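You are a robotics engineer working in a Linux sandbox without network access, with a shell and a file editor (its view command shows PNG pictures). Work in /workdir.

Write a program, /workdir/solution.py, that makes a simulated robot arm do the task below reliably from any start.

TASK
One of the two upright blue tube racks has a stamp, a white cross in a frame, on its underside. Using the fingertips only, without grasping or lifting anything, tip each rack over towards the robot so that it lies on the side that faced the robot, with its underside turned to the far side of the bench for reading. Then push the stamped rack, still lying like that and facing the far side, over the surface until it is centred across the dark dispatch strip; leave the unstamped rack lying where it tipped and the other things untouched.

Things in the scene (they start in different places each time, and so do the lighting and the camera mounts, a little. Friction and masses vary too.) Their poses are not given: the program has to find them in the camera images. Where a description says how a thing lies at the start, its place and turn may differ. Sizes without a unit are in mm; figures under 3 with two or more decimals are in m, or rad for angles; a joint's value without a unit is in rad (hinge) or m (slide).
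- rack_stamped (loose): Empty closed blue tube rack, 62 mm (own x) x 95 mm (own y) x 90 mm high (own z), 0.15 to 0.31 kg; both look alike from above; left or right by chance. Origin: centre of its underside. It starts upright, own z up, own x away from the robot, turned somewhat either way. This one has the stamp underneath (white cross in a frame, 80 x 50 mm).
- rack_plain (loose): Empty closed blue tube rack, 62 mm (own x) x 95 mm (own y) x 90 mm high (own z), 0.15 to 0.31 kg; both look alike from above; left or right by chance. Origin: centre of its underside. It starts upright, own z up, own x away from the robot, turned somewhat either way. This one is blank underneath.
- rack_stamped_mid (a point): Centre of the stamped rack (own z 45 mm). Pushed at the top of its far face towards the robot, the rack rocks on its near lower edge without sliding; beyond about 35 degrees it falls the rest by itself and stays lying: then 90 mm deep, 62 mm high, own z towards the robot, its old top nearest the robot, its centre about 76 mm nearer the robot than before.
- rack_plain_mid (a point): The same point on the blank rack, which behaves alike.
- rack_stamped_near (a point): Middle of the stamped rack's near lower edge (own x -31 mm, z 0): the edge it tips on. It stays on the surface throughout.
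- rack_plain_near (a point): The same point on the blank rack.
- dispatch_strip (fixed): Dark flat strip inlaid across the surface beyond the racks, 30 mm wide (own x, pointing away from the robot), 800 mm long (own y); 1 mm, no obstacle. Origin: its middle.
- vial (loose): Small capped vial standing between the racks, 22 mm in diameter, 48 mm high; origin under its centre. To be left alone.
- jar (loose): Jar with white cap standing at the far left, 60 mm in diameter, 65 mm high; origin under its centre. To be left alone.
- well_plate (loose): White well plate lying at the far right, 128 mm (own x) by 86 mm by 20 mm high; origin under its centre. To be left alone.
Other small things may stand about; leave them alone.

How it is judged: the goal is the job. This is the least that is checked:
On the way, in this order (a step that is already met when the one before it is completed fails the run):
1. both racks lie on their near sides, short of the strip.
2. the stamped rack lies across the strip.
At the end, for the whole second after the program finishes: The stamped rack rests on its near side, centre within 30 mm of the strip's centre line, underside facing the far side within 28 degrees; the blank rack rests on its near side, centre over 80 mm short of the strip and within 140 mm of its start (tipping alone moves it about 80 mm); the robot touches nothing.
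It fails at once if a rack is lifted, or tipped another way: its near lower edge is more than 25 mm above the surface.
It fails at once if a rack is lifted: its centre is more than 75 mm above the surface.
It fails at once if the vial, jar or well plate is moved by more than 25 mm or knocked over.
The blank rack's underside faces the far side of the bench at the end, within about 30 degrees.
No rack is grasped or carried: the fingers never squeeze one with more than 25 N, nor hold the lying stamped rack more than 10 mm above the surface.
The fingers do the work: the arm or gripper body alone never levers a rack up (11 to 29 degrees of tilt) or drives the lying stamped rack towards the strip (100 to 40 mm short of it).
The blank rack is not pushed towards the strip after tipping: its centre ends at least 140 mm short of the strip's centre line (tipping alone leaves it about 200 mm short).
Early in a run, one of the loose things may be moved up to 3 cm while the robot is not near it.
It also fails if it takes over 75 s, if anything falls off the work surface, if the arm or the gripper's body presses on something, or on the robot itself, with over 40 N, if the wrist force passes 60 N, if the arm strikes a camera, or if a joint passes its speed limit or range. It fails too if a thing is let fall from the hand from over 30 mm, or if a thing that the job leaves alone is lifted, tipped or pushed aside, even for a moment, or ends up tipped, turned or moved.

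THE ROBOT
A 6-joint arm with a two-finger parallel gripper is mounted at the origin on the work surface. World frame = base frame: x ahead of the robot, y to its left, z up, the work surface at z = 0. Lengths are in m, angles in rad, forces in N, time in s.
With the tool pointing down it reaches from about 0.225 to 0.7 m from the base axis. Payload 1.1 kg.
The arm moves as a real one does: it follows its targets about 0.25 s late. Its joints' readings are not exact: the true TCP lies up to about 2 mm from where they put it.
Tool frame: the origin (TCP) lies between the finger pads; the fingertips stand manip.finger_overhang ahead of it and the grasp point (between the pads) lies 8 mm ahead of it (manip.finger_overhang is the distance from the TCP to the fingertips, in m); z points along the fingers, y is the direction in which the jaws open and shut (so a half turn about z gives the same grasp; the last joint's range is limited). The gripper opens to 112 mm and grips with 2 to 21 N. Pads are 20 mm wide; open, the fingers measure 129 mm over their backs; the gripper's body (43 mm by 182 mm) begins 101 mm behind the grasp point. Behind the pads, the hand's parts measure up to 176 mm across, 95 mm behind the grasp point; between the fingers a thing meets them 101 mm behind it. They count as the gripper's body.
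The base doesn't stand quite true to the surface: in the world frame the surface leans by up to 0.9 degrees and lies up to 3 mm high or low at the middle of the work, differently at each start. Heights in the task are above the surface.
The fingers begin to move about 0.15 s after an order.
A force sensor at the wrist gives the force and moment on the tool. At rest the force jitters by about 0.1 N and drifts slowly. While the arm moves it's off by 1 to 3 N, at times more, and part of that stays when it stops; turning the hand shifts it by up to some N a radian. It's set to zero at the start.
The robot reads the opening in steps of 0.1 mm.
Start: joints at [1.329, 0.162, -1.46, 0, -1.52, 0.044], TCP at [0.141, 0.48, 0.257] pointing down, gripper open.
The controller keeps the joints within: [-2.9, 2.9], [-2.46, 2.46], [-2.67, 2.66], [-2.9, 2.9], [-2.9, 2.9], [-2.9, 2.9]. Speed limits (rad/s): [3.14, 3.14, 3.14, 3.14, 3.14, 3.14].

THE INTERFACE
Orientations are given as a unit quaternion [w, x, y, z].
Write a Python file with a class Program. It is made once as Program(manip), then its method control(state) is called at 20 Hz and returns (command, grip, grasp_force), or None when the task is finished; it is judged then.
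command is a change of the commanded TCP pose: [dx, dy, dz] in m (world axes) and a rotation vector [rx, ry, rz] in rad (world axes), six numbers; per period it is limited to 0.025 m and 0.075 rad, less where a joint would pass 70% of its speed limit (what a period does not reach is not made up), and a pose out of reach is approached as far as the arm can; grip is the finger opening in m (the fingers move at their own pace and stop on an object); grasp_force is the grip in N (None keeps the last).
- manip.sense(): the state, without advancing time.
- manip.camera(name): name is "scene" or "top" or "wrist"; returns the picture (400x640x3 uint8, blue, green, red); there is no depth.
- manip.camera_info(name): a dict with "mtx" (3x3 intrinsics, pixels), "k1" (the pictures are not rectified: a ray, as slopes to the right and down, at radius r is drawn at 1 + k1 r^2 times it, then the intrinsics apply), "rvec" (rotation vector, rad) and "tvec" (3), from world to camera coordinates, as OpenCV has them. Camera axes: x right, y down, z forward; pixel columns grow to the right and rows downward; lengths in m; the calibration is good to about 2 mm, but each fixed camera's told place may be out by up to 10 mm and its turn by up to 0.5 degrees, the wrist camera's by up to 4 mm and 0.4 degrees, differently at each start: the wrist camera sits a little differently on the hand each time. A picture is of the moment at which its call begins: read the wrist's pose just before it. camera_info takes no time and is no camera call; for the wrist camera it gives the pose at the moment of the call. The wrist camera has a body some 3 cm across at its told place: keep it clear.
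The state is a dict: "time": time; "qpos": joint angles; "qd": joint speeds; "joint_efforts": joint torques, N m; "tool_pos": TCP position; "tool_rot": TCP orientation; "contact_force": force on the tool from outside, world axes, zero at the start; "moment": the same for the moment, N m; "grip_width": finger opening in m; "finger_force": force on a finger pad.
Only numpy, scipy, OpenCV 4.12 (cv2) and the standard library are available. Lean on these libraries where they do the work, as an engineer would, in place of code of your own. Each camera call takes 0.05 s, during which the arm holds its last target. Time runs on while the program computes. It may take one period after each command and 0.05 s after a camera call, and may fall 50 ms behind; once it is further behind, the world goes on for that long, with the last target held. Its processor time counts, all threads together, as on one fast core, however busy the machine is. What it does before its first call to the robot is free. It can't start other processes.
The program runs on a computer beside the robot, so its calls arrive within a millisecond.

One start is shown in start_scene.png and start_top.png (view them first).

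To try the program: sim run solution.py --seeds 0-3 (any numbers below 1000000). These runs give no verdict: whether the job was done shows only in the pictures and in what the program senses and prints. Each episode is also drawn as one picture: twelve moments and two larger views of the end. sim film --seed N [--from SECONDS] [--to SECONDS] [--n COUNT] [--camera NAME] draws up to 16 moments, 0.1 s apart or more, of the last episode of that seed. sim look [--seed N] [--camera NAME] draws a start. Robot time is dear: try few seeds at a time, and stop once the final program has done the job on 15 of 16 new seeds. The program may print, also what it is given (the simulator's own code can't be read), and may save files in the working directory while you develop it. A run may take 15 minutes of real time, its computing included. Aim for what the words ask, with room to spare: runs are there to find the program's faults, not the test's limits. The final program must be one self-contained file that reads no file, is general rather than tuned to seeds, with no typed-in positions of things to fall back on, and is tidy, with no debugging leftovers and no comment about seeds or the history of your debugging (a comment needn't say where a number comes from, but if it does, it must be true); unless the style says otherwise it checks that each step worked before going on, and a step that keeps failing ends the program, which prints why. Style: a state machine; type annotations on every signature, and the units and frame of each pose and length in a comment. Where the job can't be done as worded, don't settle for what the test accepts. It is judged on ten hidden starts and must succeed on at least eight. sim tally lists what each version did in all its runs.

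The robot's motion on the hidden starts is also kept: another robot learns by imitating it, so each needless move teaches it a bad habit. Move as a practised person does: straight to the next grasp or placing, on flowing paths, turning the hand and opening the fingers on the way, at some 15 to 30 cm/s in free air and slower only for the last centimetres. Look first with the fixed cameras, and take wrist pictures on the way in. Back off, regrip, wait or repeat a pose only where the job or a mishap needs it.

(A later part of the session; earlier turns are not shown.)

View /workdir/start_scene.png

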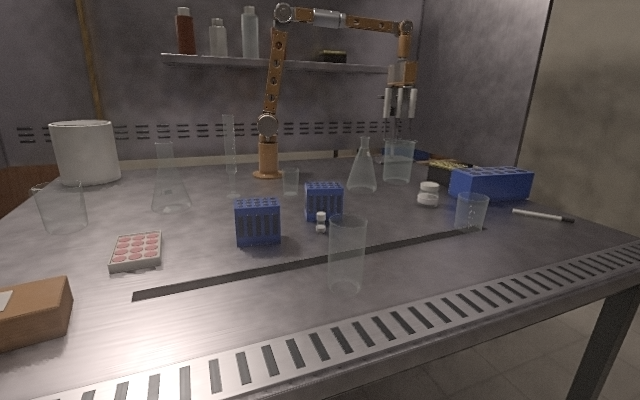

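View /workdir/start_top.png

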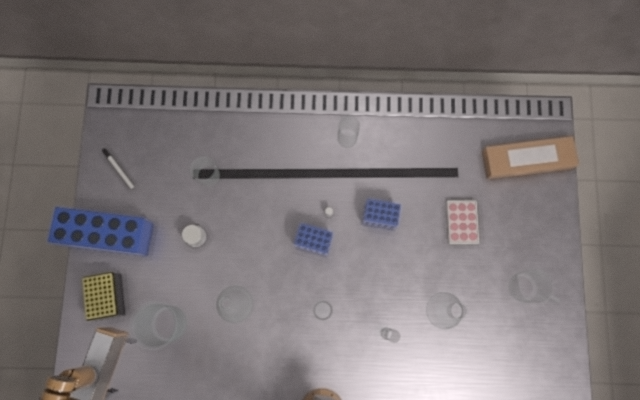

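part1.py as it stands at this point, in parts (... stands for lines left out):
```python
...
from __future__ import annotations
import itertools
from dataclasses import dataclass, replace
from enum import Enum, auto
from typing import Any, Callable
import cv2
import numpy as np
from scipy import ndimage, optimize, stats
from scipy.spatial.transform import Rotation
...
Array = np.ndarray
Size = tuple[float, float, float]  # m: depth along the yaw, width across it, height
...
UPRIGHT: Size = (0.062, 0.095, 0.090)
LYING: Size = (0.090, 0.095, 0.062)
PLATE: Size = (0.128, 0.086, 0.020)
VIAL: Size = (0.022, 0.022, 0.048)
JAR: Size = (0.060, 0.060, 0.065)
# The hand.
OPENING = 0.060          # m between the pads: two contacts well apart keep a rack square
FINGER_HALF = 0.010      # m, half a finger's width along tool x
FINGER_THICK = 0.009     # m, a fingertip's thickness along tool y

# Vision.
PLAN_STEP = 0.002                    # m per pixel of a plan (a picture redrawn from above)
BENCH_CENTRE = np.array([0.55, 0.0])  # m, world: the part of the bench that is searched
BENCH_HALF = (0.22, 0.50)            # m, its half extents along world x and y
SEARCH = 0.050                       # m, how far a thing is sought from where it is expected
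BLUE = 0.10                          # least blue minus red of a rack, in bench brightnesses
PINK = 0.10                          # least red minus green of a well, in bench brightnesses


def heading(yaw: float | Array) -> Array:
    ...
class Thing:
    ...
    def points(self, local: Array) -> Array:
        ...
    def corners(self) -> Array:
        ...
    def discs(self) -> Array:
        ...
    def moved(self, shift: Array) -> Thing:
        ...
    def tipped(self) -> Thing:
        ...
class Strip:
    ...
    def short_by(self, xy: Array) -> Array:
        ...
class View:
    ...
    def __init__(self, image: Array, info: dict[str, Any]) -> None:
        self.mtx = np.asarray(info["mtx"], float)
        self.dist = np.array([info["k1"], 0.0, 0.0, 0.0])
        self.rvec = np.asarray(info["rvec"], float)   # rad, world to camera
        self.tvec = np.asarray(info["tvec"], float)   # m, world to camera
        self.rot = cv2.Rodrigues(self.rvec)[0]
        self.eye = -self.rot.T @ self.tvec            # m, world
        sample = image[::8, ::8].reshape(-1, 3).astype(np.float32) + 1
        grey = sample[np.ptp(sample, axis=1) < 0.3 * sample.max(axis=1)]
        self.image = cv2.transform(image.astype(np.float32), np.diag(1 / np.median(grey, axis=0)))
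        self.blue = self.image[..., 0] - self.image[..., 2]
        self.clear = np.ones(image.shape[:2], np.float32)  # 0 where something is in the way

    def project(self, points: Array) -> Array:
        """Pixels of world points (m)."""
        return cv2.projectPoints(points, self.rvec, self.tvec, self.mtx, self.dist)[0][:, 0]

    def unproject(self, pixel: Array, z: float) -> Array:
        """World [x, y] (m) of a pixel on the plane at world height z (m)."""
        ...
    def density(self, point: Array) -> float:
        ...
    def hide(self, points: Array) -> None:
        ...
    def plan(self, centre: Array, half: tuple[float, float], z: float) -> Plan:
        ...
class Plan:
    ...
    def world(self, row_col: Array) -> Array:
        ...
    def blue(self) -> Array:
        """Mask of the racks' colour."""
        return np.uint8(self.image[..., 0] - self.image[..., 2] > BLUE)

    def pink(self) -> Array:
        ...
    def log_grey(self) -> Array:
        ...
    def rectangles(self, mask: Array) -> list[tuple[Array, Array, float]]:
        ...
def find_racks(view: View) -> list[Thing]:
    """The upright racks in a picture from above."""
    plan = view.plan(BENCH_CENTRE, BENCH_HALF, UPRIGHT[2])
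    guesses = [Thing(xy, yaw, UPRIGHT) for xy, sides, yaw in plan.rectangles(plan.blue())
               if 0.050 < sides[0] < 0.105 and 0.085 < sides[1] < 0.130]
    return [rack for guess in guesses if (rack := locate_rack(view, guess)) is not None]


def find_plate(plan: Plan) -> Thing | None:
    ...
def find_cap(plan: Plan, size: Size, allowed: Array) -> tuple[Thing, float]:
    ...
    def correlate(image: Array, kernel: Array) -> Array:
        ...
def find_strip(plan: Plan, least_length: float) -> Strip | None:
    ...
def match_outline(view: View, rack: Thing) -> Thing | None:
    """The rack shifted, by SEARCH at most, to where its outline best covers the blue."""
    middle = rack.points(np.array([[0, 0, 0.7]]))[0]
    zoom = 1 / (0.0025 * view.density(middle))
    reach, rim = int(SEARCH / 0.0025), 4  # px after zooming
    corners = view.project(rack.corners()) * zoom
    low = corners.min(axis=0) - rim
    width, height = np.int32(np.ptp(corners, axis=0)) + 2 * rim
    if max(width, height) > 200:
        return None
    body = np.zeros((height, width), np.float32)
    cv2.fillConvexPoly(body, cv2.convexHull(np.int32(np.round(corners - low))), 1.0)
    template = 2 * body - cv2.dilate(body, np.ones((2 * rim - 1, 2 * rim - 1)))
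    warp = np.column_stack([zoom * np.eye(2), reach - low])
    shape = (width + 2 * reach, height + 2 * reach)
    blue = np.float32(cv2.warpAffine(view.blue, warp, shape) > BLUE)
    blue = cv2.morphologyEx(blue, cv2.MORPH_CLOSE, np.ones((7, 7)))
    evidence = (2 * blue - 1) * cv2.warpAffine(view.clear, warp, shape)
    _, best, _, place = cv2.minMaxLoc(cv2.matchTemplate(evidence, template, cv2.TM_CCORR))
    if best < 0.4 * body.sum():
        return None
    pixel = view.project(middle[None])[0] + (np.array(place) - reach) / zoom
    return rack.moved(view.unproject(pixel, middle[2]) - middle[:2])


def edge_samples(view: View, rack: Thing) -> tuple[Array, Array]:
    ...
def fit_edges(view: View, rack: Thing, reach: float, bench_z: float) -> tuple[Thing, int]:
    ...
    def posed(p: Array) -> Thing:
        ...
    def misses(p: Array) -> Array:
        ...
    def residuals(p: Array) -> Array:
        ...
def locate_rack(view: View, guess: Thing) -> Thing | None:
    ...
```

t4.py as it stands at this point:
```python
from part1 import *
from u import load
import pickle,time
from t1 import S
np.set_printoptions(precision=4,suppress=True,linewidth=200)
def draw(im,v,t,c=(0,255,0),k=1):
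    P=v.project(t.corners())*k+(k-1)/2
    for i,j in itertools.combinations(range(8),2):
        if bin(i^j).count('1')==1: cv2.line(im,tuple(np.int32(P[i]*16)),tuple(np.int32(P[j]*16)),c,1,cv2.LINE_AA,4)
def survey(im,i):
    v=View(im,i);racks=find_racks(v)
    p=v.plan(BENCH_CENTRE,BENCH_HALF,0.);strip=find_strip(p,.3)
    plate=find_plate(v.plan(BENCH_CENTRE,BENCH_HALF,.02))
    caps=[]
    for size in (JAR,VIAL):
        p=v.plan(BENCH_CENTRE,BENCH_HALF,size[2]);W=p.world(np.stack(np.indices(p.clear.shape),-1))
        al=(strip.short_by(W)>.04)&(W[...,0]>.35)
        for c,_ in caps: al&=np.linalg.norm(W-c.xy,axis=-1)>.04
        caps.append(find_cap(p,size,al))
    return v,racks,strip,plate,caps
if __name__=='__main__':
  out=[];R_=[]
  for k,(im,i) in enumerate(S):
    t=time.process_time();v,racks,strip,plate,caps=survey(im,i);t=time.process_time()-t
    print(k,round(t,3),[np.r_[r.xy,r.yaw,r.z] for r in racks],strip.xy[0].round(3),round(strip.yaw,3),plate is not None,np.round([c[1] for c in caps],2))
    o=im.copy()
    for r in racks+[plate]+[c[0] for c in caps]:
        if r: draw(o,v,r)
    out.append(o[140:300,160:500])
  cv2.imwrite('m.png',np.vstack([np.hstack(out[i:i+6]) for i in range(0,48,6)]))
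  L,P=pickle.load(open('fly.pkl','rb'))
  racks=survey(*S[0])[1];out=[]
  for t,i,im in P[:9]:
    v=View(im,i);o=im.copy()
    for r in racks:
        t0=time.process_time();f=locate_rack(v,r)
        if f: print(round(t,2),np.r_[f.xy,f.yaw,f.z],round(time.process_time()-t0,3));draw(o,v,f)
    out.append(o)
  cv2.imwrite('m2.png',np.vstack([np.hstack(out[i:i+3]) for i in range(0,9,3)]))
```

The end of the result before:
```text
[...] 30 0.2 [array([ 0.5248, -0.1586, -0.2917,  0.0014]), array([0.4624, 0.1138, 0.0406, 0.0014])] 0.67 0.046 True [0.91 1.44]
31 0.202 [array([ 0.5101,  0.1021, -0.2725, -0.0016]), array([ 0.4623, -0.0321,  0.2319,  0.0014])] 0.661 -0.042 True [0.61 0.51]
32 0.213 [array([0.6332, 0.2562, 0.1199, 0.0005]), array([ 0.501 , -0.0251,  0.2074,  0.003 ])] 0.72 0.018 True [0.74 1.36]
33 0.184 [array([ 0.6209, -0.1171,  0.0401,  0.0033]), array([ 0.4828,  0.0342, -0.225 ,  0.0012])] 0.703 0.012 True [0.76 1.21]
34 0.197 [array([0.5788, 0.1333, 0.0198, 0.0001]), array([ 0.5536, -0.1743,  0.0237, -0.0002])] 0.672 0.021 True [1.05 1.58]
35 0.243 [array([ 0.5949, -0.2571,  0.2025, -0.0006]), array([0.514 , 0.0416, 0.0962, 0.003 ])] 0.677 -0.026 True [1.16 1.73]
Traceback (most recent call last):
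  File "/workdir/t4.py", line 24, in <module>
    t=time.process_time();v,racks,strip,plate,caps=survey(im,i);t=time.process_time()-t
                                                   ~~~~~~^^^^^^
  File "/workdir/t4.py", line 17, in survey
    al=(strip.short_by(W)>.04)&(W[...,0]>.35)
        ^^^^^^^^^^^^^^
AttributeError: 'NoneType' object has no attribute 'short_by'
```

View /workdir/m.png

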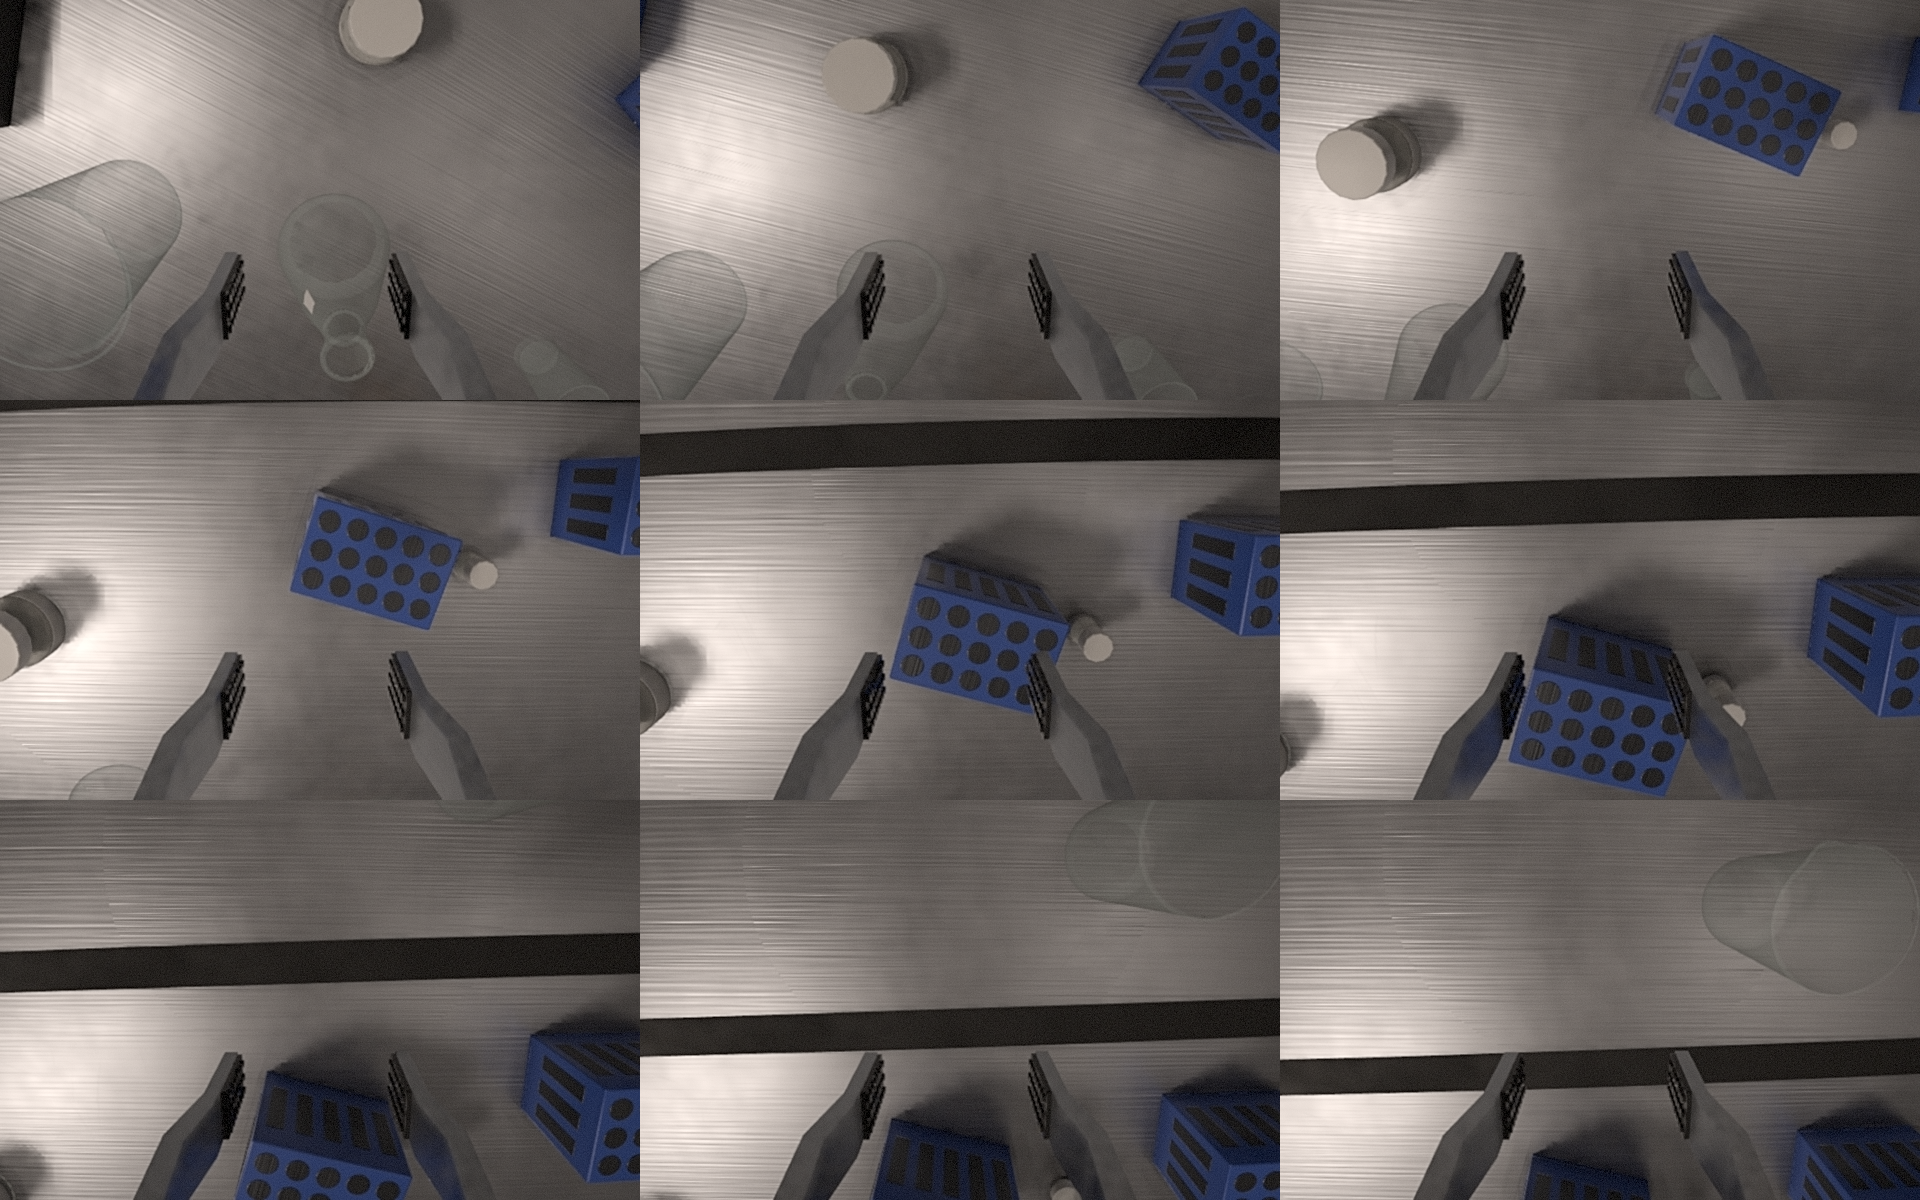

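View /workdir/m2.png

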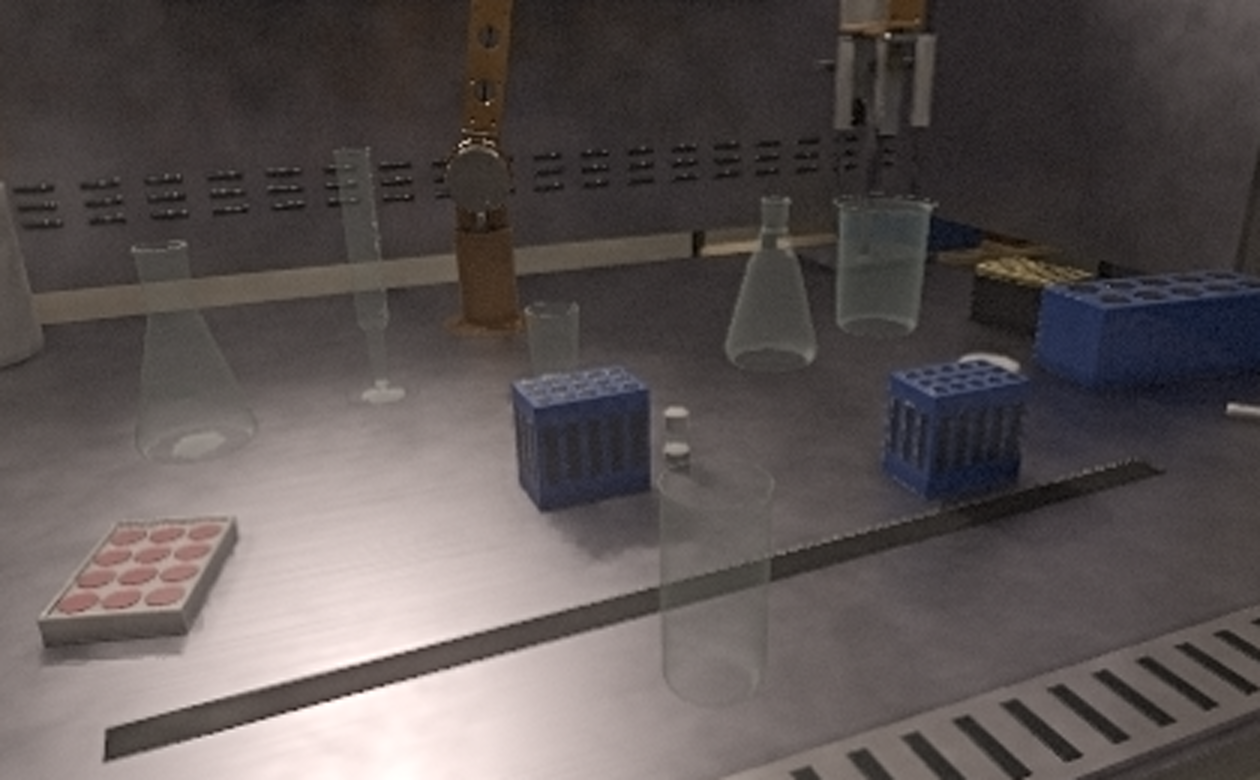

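```bash
cd /workdir; python3 - <<'E'
s=open('part1.py').read()
s=s.replace('''BENCH_CENTRE = np.array([0.55, 0.0])''','''BENCH_CENTRE = np.array([0.56, 0.0])''').replace("(0.22, 0.50) ","(0.24, 0.50) ")
s=s.replace('''        """Mask of the racks' colour."""
        return np.uint8(self.image[..., 0] - self.image[..., 2] > BLUE)
''','''        """Mask of the racks' colour, without their fainter reflections in the bench."""
        blue = self.image[..., 0] - self.image[..., 2]
        return np.uint8(blue > np.maximum(BLUE, 0.45 * cv2.dilate(blue, np.ones((31, 31)))))
''')
s=s.replace('''if 0.050 < sides[0] < 0.105 and 0.085 < sides[1] < 0.130]''','''if 0.050 < sides[0] < 0.100 and 0.085 < sides[1] < 0.125 and abs(yaw) < np.pi / 4]''')
open('part1.py','w').write(s)
E
sed -i 's/(W\[...,0\]>.35)/(W[...,0]>.33)/' t4.py;OMP_NUM_THREADS=1 python3 t4.py
```

```text
0 0.27 [array([ 0.5939, -0.1656,  0.0018,  0.0013]), array([ 0.5544,  0.042 , -0.2856,  0.0018])] 0.679 0.025 True [1.13 1.54]
1 0.281 [array([ 0.5503, -0.127 ,  0.2842, -0.0007]), array([ 0.4735,  0.2556,  0.1973, -0.0011])] 0.681 -0.038 True [1.24 1.88]
2 0.261 [array([ 0.6187,  0.2501, -0.0052,  0.0003]), array([ 0.5104, -0.0376,  0.0381,  0.0021])] 0.688 0.041 True [1.15 1.55]
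3 0.232 [array([ 0.5278,  0.1376, -0.2526, -0.0016]), array([ 0.4832, -0.2407, -0.3787,  0.0008])] 0.701 0.039 True [0.59 1.37]
4 0.232 [array([ 0.5616,  0.2209, -0.1014, -0.0014]), array([ 0.4699, -0.0933,  0.1899, -0.0005])] 0.689 -0.021 True [0.77 1.66]
5 0.315 [array([ 0.5876, -0.2665, -0.267 ,  0.0022]), array([ 0.5663,  0.0832, -0.3602, -0.0013])] 0.696 -0.021 True [0.95 1.39]
6 0.267 [array([ 0.5795, -0.1279,  0.0812,  0.0011]), array([0.5248, 0.1103, 0.049 , 0.0007])] 0.698 -0.043 True [1.09 1.59]
7 0.234 [array([ 0.5578, -0.1833, -0.3525,  0.0034]), array([ 0.5019,  0.2056,  0.1654, -0.0007])] 0.688 0.051 True [0.88 1.48]
8 0.221 [array([ 0.5474, -0.1412, -0.0457, -0.0002]), array([ 0.4719,  0.1411, -0.0661, -0.001 ])] 0.675 -0.051 True [1.37 1.86]
9 0.215 [array([0.59  , 0.1504, 0.2769, 0.0031]), array([ 0.5385, -0.1395,  0.0552, -0.0007])] 0.688 0.009 True [1.15 1.74]
10 0.232 [array([ 0.6024, -0.2021, -0.1188,  0.0003]), array([ 0.5265,  0.0796, -0.1161, -0.0009])] 0.711 -0.065 True [1.36 1.97]
11 0.22 [array([ 0.5898,  0.0903, -0.4186, -0.0008]), array([ 0.4639, -0.0114,  0.0685,  0.0008])] 0.672 0.031 True [1.24 1.69]
12 0.235 [array([ 0.5949, -0.0765, -0.1005,  0.0027]), array([ 0.4668,  0.2376, -0.1545, -0.0005])] 0.678 -0.01 True [1.04 1.57]
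13 0.226 [array([ 0.5612,  0.2694, -0.237 , -0.0001]), array([ 0.5389, -0.237 , -0.3129,  0.0012])] 0.691 0.016 True [1.   1.58]
14 0.229 [array([ 0.6049, -0.1363, -0.0428,  0.0011]), array([0.5351, 0.1002, 0.0012, 0.0014])] 0.71 -0.046 True [1.2 1.6]
15 0.239 [array([ 0.533 ,  0.1859, -0.2382, -0.0012]), array([ 0.5191, -0.2038, -0.2437,  0.0007])] 0.71 -0.022 True [0.98 0.88]
16 0.248 [array([ 0.6176, -0.1317,  0.1274,  0.0006]), array([0.4653, 0.2363, 0.5323, 0.0011])] 0.676 0.045 True [0.94 1.44]
17 0.234 [array([ 0.5547,  0.2312,  0.1545, -0.0003]), array([ 0.4913, -0.1216,  0.129 , -0.0004])] 0.707 -0.009 True [1.24 1.79]
18 0.247 [array([ 0.6532, -0.2154, -0.3329,  0.0029]), array([ 0.4745,  0.0278, -0.2792,  0.0004])] 0.718 0.006 True [1.24 1.91]
19 0.232 [array([ 0.4478,  0.2553,  0.0893, -0.0011]), array([ 0.4383, -0.1119, -0.3196,  0.0007])] 0.679 -0.003 True [0.81 1.3 ]
20 0.272 [array([0.5911, 0.2005, 0.3212, 0.0017]), array([ 0.4856, -0.1756, -0.1638, -0.0001])] 0.683 0.033 True [1.26 1.69]
21 0.269 [array([ 0.5797, -0.1505, -0.3427,  0.0027]), array([ 0.5389,  0.1993, -0.0145, -0.0016])] 0.663 -0.01 True [0.67 1.34]
22 0.261 [array([ 0.5613, -0.1961, -0.1471,  0.0019]), array([0.5127, 0.137 , 0.2697, 0.001 ])] 0.682 0.006 True [1.11 1.7 ]
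23 0.269 [array([ 0.5987,  0.0359, -0.2718,  0.0003]), array([ 0.5376, -0.1356, -0.1252,  0.0001])] 0.7 -0.017 True [1.25 1.69]
24 0.266 [array([ 0.5859, -0.2002,  0.0013,  0.001 ]), array([ 0.5172,  0.1774, -0.2243, -0.0018])] 0.669 -0.068 True [0.76 1.46]
25 0.266 [array([ 0.6291, -0.2627, -0.1737, -0.0002]), array([ 0.4879,  0.1698,  0.1735, -0.0002])] 0.712 0.042 True [1.04 1.62]
26 0.252 [array([ 0.5207, -0.0836, -0.0253,  0.0018]), array([0.5192, 0.1877, 0.2646, 0.0009])] 0.691 -0.014 True [1.05 1.68]
27 0.252 [array([ 0.6548, -0.0273,  0.1898,  0.002 ]), array([ 0.5366,  0.1323,  0.0023, -0.0012])] 0.717 0.006 True [1.15 1.93]
28 0.261 [array([ 0.5399,  0.2394, -0.2189, -0.0006]), array([ 0.4638, -0.0979,  0.4132, -0.0015])] 0.656 -0.036 True [0.9  1.45]
29 0.268 [array([ 0.5102,  0.1439,  0.0435, -0.0007]), array([ 0.4416, -0.1701,  0.1012, -0.0006])] 0.696 0.064 True [0.85 1.87]
30 0.238 [array([ 0.5251, -0.1588, -0.2897,  0.0015]), array([0.4623, 0.1139, 0.0363, 0.0017])] 0.67 0.046 True [0.91 1.44]
31 0.27 [array([ 0.5101,  0.1021, -0.2753, -0.0015]), array([ 0.4621, -0.0321,  0.2298,  0.0015])] 0.661 -0.042 True [0.61 1.19]
32 0.288 [array([0.633 , 0.2566, 0.1278, 0.0001]), array([ 0.5011, -0.0252,  0.2106,  0.0031])] 0.72 0.018 True [0.74 1.36]
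33 0.282 [array([ 0.6208, -0.117 ,  0.042 ,  0.0031]), array([ 0.4828,  0.0342, -0.2214,  0.0013])] 0.703 0.012 True [0.76 1.21]
34 0.286 [array([0.5785, 0.1335, 0.0134, 0.0003]), array([ 0.5537, -0.1745,  0.0157, -0.0004])] 0.672 0.022 True [1.05 1.58]
35 0.287 [array([ 0.5945, -0.2569,  0.2102,  0.    ]), array([0.5137, 0.0416, 0.0945, 0.0031])] 0.677 -0.026 True [1.16 1.73]
Traceback (most recent call last):
  File "/workdir/t4.py", line 24, in <module>
    t=time.process_time();v,racks,strip,plate,caps=survey(im,i);t=time.process_time()-t
                                                   ~~~~~~^^^^^^
  File "/workdir/t4.py", line 17, in survey
    al=(strip.short_by(W)>.04)&(W[...,0]>.33)
        ^^^^^^^^^^^^^^
AttributeError: 'NoneType' object has no attribute 'short_by'
```

```bash
cd /workdir; cat > t5.py <<'E'
from t4 import *
v=View(*S[36]);p=v.plan(BENCH_CENTRE,BENCH_HALF,0.)
print(p.blue().sum(),p.clear.mean())
cv2.imwrite('m.png',np.vstack([np.uint8(np.clip(p.image*120,0,255)),cv2.cvtColor(p.blue()*255,8),cv2.cvtColor(np.uint8(np.clip((p.image[...,0]-p.image[...,2])*400+100,0,255)),8)]))
E
python3 t5.py
```

View /workdir/m.png

```text
22596 1.0
```

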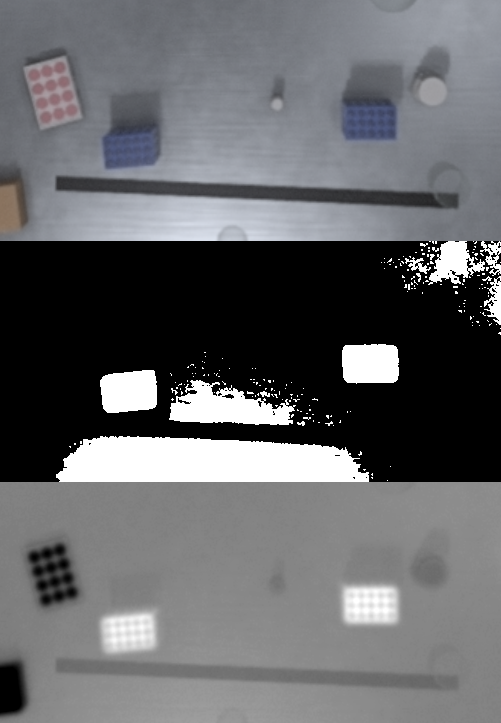

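```bash
cd /workdir; python3 - <<'E'
s=open('part1.py').read()
old=s[s.index("        sample = image[::8"):s.index("        self.blue = self.image")]
s=s.replace(old,'''        self.image = cv2.transform(image.astype(np.float32), np.diag(1 / self.bench_colour(image)))
''')
s=s.replace('''    def project(self, points''','''    def bench_colour(self, image: Array) -> Array:
        """Median blue, green and red of the greyish pixels on the searched part of the bench."""
        grid = np.mgrid[-1:1:30j, -1:1:60j].reshape(2, -1).T * BENCH_HALF + BENCH_CENTRE
        pixels = self.project(np.column_stack([grid, np.zeros(len(grid))]))
        pixels = np.int32(pixels[np.all((pixels >= 0) & (pixels < image.shape[1::-1]), axis=1)])
        sample = image[pixels[:, 1], pixels[:, 0]] + 1.0
        grey = sample[np.ptp(sample, axis=1) < 0.3 * sample.max(axis=1)]
        return np.median(grey if len(grey) > 20 else image[::8, ::8].reshape(-1, 3) + 1.0, axis=0)

    def project(self, points''',1)
open('part1.py','w').write(s)
E
OMP_NUM_THREADS=1 python3 t4.py | tail -n 40
```

View /workdir/m.png

View /workdir/m2.png

```text
21 0.265 [array([ 0.5798, -0.1503, -0.3246,  0.0025]), array([ 0.5376,  0.1987, -0.0306, -0.0015])] 0.663 -0.01 True [0.73 1.41]
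22 0.256 [array([ 0.5607, -0.1962, -0.1412,  0.0014]), array([0.5119, 0.1365, 0.2741, 0.002 ])] 0.682 0.006 True [1.11 1.83]
23 0.229 [array([ 0.5978,  0.0362, -0.2629,  0.0001]), array([ 0.5365, -0.1351, -0.1413,  0.0006])] 0.7 -0.017 True [1.25 1.69]
24 0.243 [array([ 0.5857, -0.2004,  0.015 ,  0.0007]), array([ 0.5159,  0.1761, -0.2109, -0.0018])] 0.669 -0.068 True [0.75 1.58]
25 0.223 [array([ 0.6448, -0.2679, -0.2465, -0.0011]), array([ 0.4875,  0.17  ,  0.1832, -0.0003])] 0.712 0.042 True [1.04 1.63]
26 0.245 [array([ 0.5208, -0.0836, -0.0327,  0.001 ]), array([0.5192, 0.1873, 0.2746, 0.0007])] 0.691 -0.014 True [1.26 1.93]
27 0.232 [array([ 0.6557, -0.0273,  0.1725,  0.0011]), array([ 0.5359,  0.1317,  0.0119, -0.0013])] 0.717 0.007 True [1.15 1.95]
28 0.273 [array([ 0.5396,  0.2393, -0.2213, -0.0007]), array([ 0.4632, -0.0976,  0.4043, -0.0019])] 0.656 -0.036 True [0.93 1.49]
29 0.272 [array([ 0.5091,  0.1428,  0.0529, -0.0011]), array([ 0.4408, -0.1697,  0.1063, -0.0013])] 0.696 0.064 True [0.85 1.93]
30 0.247 [array([ 0.5239, -0.1583, -0.2975,  0.002 ]), array([0.4622, 0.1138, 0.0424, 0.001 ])] 0.67 0.045 True [1.   1.57]
31 0.235 [array([ 0.5105,  0.1023, -0.2675, -0.0015]), array([ 0.4623, -0.0321,  0.229 ,  0.0014])] 0.661 -0.042 True [0.76 1.33]
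32 0.254 [array([0.6328, 0.2549, 0.1201, 0.0004]), array([ 0.5007, -0.0253,  0.2027,  0.0032])] 0.72 0.018 True [0.66 1.51]
33 0.218 [array([ 0.6205, -0.1173,  0.0358,  0.0033]), array([ 0.4826,  0.0344, -0.2246,  0.0014])] 0.703 0.012 True [0.85 1.32]
34 0.225 [array([ 0.5776,  0.1336,  0.005 , -0.0001]), array([ 0.552 , -0.1738,  0.0075, -0.0004])] 0.672 0.022 True [1.14 1.74]
35 0.253 [array([ 0.5945, -0.2566,  0.2039, -0.0001]), array([0.5137, 0.0416, 0.0884, 0.003 ])] 0.677 -0.026 True [1.22 1.82]
36 0.257 [array([ 0.6024, -0.2317,  0.1167, -0.0004]), array([ 0.5508,  0.2289, -0.0079, -0.0006])] 0.703 -0.045 True [1.22 1.86]
37 0.248 [array([ 0.5732,  0.2252,  0.0121, -0.    ]), array([ 0.4849, -0.13  ,  0.1403, -0.0002])] 0.665 -0.002 True [1.23 1.92]
38 0.25 [array([ 0.5595, -0.1886, -0.0365, -0.0011]), array([ 0.4986,  0.0717, -0.0268,  0.0004])] 0.71 -0.026 True [1.2  1.81]
39 0.277 [array([ 0.5877, -0.1582, -0.0969, -0.0003]), array([ 0.483 ,  0.132 , -0.0735, -0.0012])] 0.678 0.017 True [1.25 1.47]
40 0.246 [array([ 0.5471, -0.1282, -0.2199,  0.0032]), array([ 0.5271,  0.0741, -0.1935, -0.0011])] 0.661 -0.014 True [0.8  1.68]
41 0.26 [array([0.5698, 0.1661, 0.0676, 0.0008]), array([ 0.5337, -0.0734,  0.1269,  0.0006])] 0.698 0.046 True [1.21 1.3 ]
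42 0.259 [array([0.5683, 0.1022, 0.0292, 0.0022]), array([ 0.4679, -0.1714, -0.2506,  0.0008])] 0.709 -0.025 True [0.9  1.69]
43 0.245 [array([ 0.561 , -0.1376, -0.1764,  0.0041]), array([0.531 , 0.1357, 0.0449, 0.0015])] 0.685 -0.028 True [1.36 1.93]
44 0.282 [array([ 0.536 , -0.1719, -0.2286,  0.0025]), array([0.489 , 0.0418, 0.1641, 0.0013])] 0.693 0.062 True [0.77 1.54]
45 0.237 [array([0.5785, 0.0704, 0.1269, 0.0032]), array([ 0.5404, -0.1104,  0.1284,  0.0008])] 0.692 0.036 True [1.28 1.84]
46 0.244 [array([ 0.6176, -0.2335, -0.1694, -0.0003]), array([0.5703, 0.1775, 0.2324, 0.0021])] 0.695 -0.026 True [1.32 1.89]
47 0.26 [array([ 0.5928, -0.2517,  0.1701,  0.0002]), array([ 0.4747,  0.0401, -0.1902,  0.0008])] 0.71 0.014 True [0.77 1.7 ]
1.95 [ 0.5419  0.0388 -0.2797 -0.0005] 0.022
2.35 [ 0.5426  0.0397 -0.2821  0.0002] 0.022
2.7 [ 0.5833 -0.1663  0.0157 -0.0012] 0.021
2.7 [ 0.5425  0.0398 -0.2863 -0.0005] 0.023
3.1 [ 0.5834 -0.1653  0.0077  0.0005] 0.035
3.1 [ 0.5427  0.0401 -0.2784  0.0008] 0.025
3.5 [ 0.5834 -0.1659  0.0045 -0.0001] 0.021
3.5 [ 0.5422  0.0402 -0.2738  0.0009] 0.022
3.9 [ 0.5833 -0.1657  0.0045 -0.0003] 0.024
3.9 [ 0.542   0.0406 -0.269   0.0012] 0.02
4.35 [ 0.5836 -0.1644  0.0051  0.0009] 0.026
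4.35 [ 0.5512  0.0545 -0.2677  0.002 ] 0.028
4.75 [ 0.5838 -0.164   0.0072  0.0011] 0.034
```

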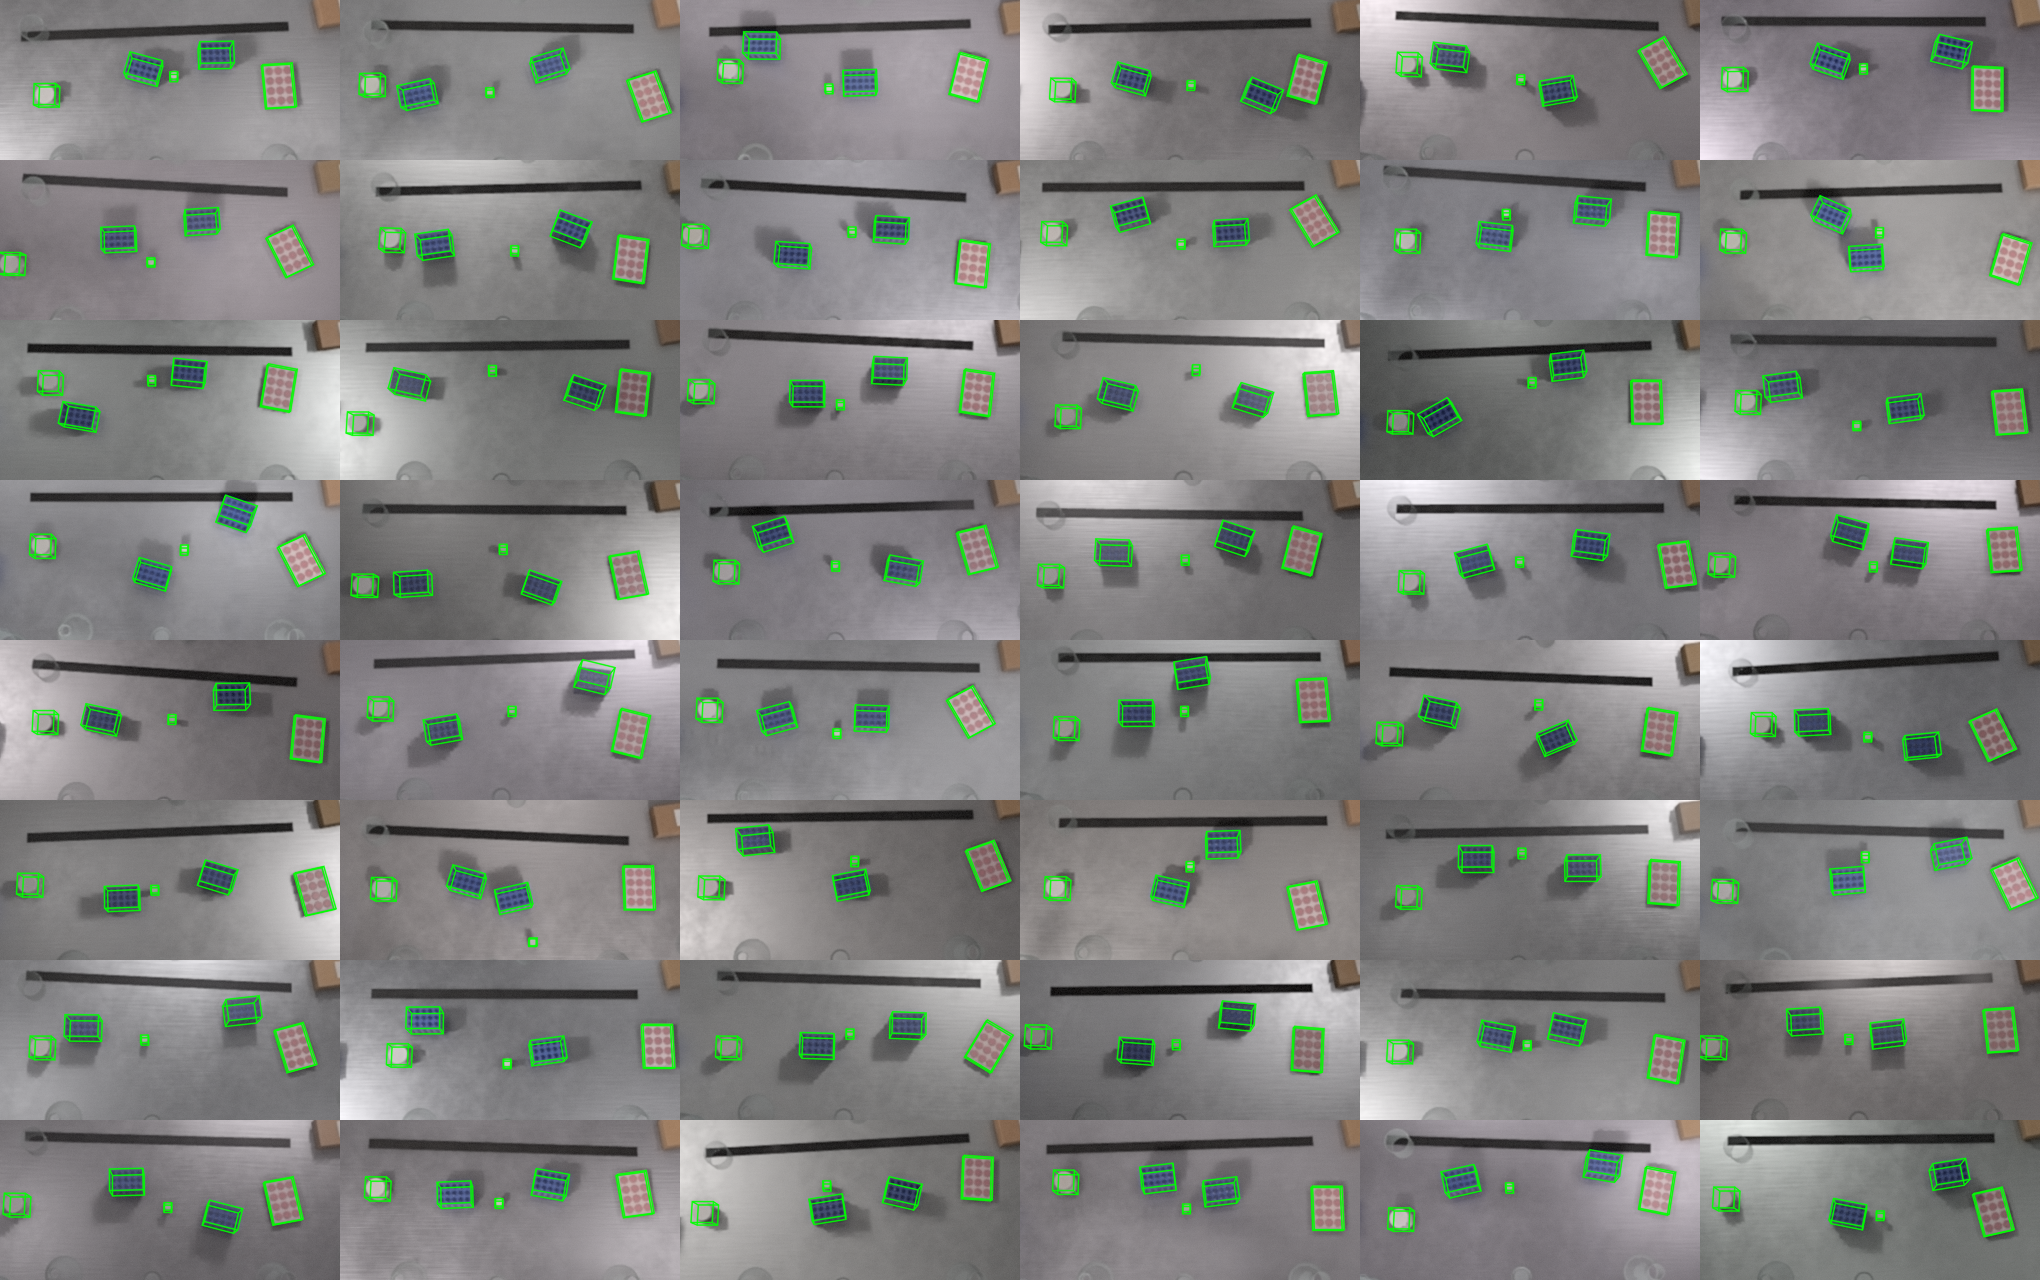

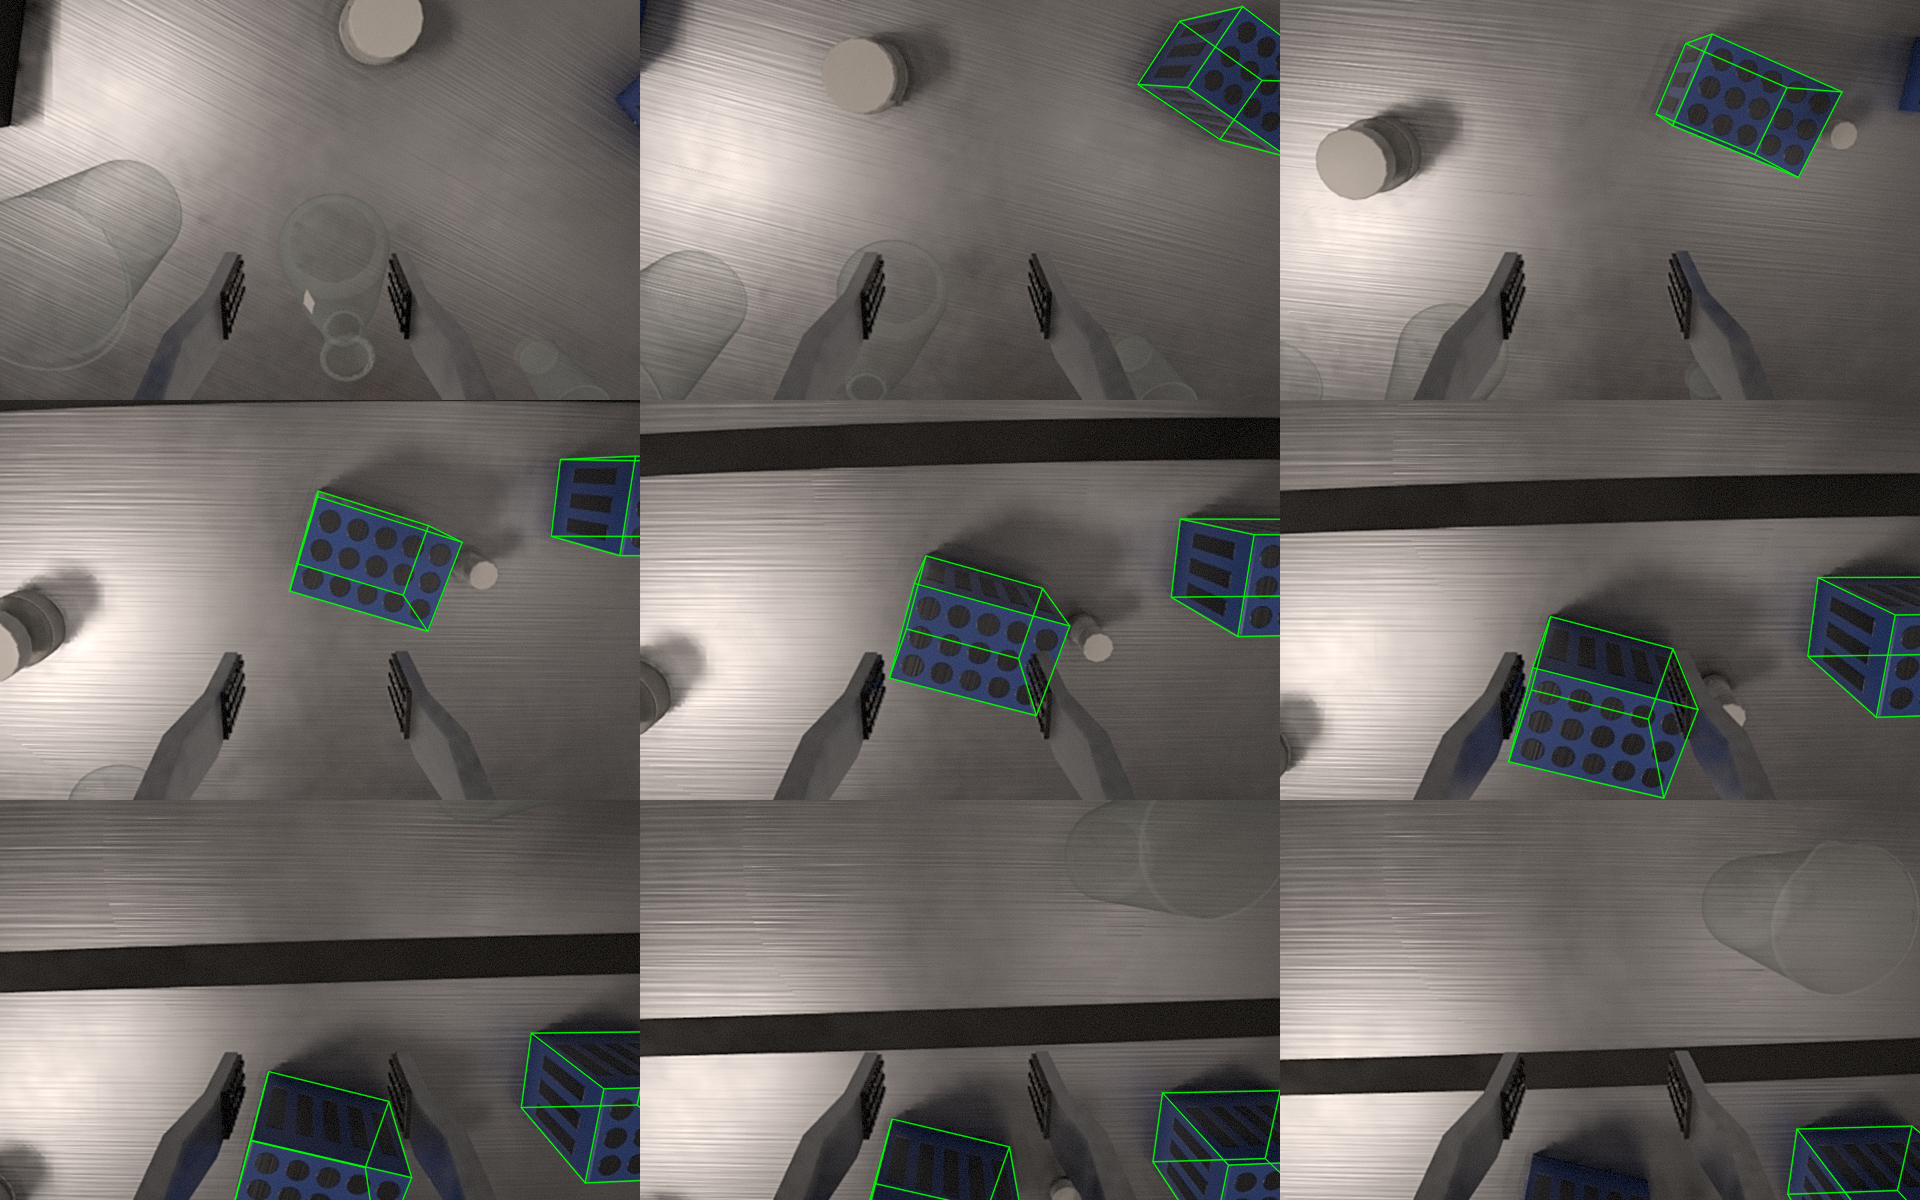

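```bash
cd /workdir; python3 - <<'E'
s=open('part1.py').read()
old=s[s.index("    body = np.zeros((height"):s.index("    warp = np.column")]
s=s.replace(old,'''    body = np.zeros((height, width), np.float32)
    outline = np.int32(np.round(corners - low))
    cv2.fillConvexPoly(body, cv2.convexHull(outline), 0.5)  # glare can take the sides' colour
    cv2.fillConvexPoly(body, cv2.convexHull(outline[1::2]), 1.0)
    template = np.where(body > 0, body, -cv2.dilate(body, np.ones((2 * rim - 1, 2 * rim - 1))))
''')
open('part1.py','w').write(s)
E
cat > t6.py <<'E'
from t4 import *
def gap(xy,yaw,size,discs):
    d=discs[:,:2]-xy
    q=np.abs(np.c_[d@heading(yaw),d@heading(yaw+np.pi/2)])-np.array(size[:2])/2
    return (np.linalg.norm(np.maximum(q,0),axis=1)+np.minimum(q.max(1),0)-discs[:,2]).min()
W=[]
for k,(im,i) in enumerate(S):
    v,racks,strip,plate,caps=survey(im,i);racks.sort(key=lambda r:-r.xy[1])
    W.append((racks,strip,plate,caps[0][0],caps[1][0]))
    o=np.vstack([plate.discs(),caps[0][0].discs(),caps[1][0].discs()])
    s=f'{k} '
    for a,b in (racks,racks[::-1]):
        t=a.tipped();oo=np.vstack([o,b.discs(),b.tipped().discs()])
        s+=f'| yaw {np.degrees(a.yaw):4.0f} up {1000*gap(a.xy,a.yaw,a.size,oo):4.0f} fall {1000*gap(t.xy,t.yaw,t.size,oo):4.0f} short {1000*strip.short_by(t.xy):4.0f} x {a.xy[0]-strip.xy[0]+.69:.3f}'
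    print(s)
pickle.dump(W,open('W.pkl','wb'))
E
OMP_NUM_THREADS=1 python3 t6.py
```

```text
Traceback (most recent call last):
  File "/workdir/t6.py", line 8, in <module>
    v,racks,strip,plate,caps=survey(im,i);racks.sort(key=lambda r:-r.xy[1])
                             ~~~~~~^^^^^^
  File "/workdir/t4.py", line 11, in survey
    v=View(im,i);racks=find_racks(v)
                       ~~~~~~~~~~^^^
  File "/workdir/part1.py", line 198, in find_racks
    return [rack for guess in guesses if (rack := locate_rack(view, guess)) is not None]
                                                  ~~~~~~~~~~~^^^^^^^^^^^^^
  File "/workdir/part1.py", line 356, in locate_rack
    rack = match_outline(view, guess)
  File "/workdir/part1.py", line 275, in match_outline
    cv2.fillConvexPoly(body, cv2.convexHull(outline[1::2]), 1.0)
                             ~~~~~~~~~~~~~~^^^^^^^^^^^^^^^
cv2.error: OpenCV(4.12.0) /io/opencv/modules/imgproc/src/convhull.cpp:143: error: (-215:Assertion failed) total >= 0 && (depth == CV_32F || depth == CV_32S) in function 'convexHull'
```

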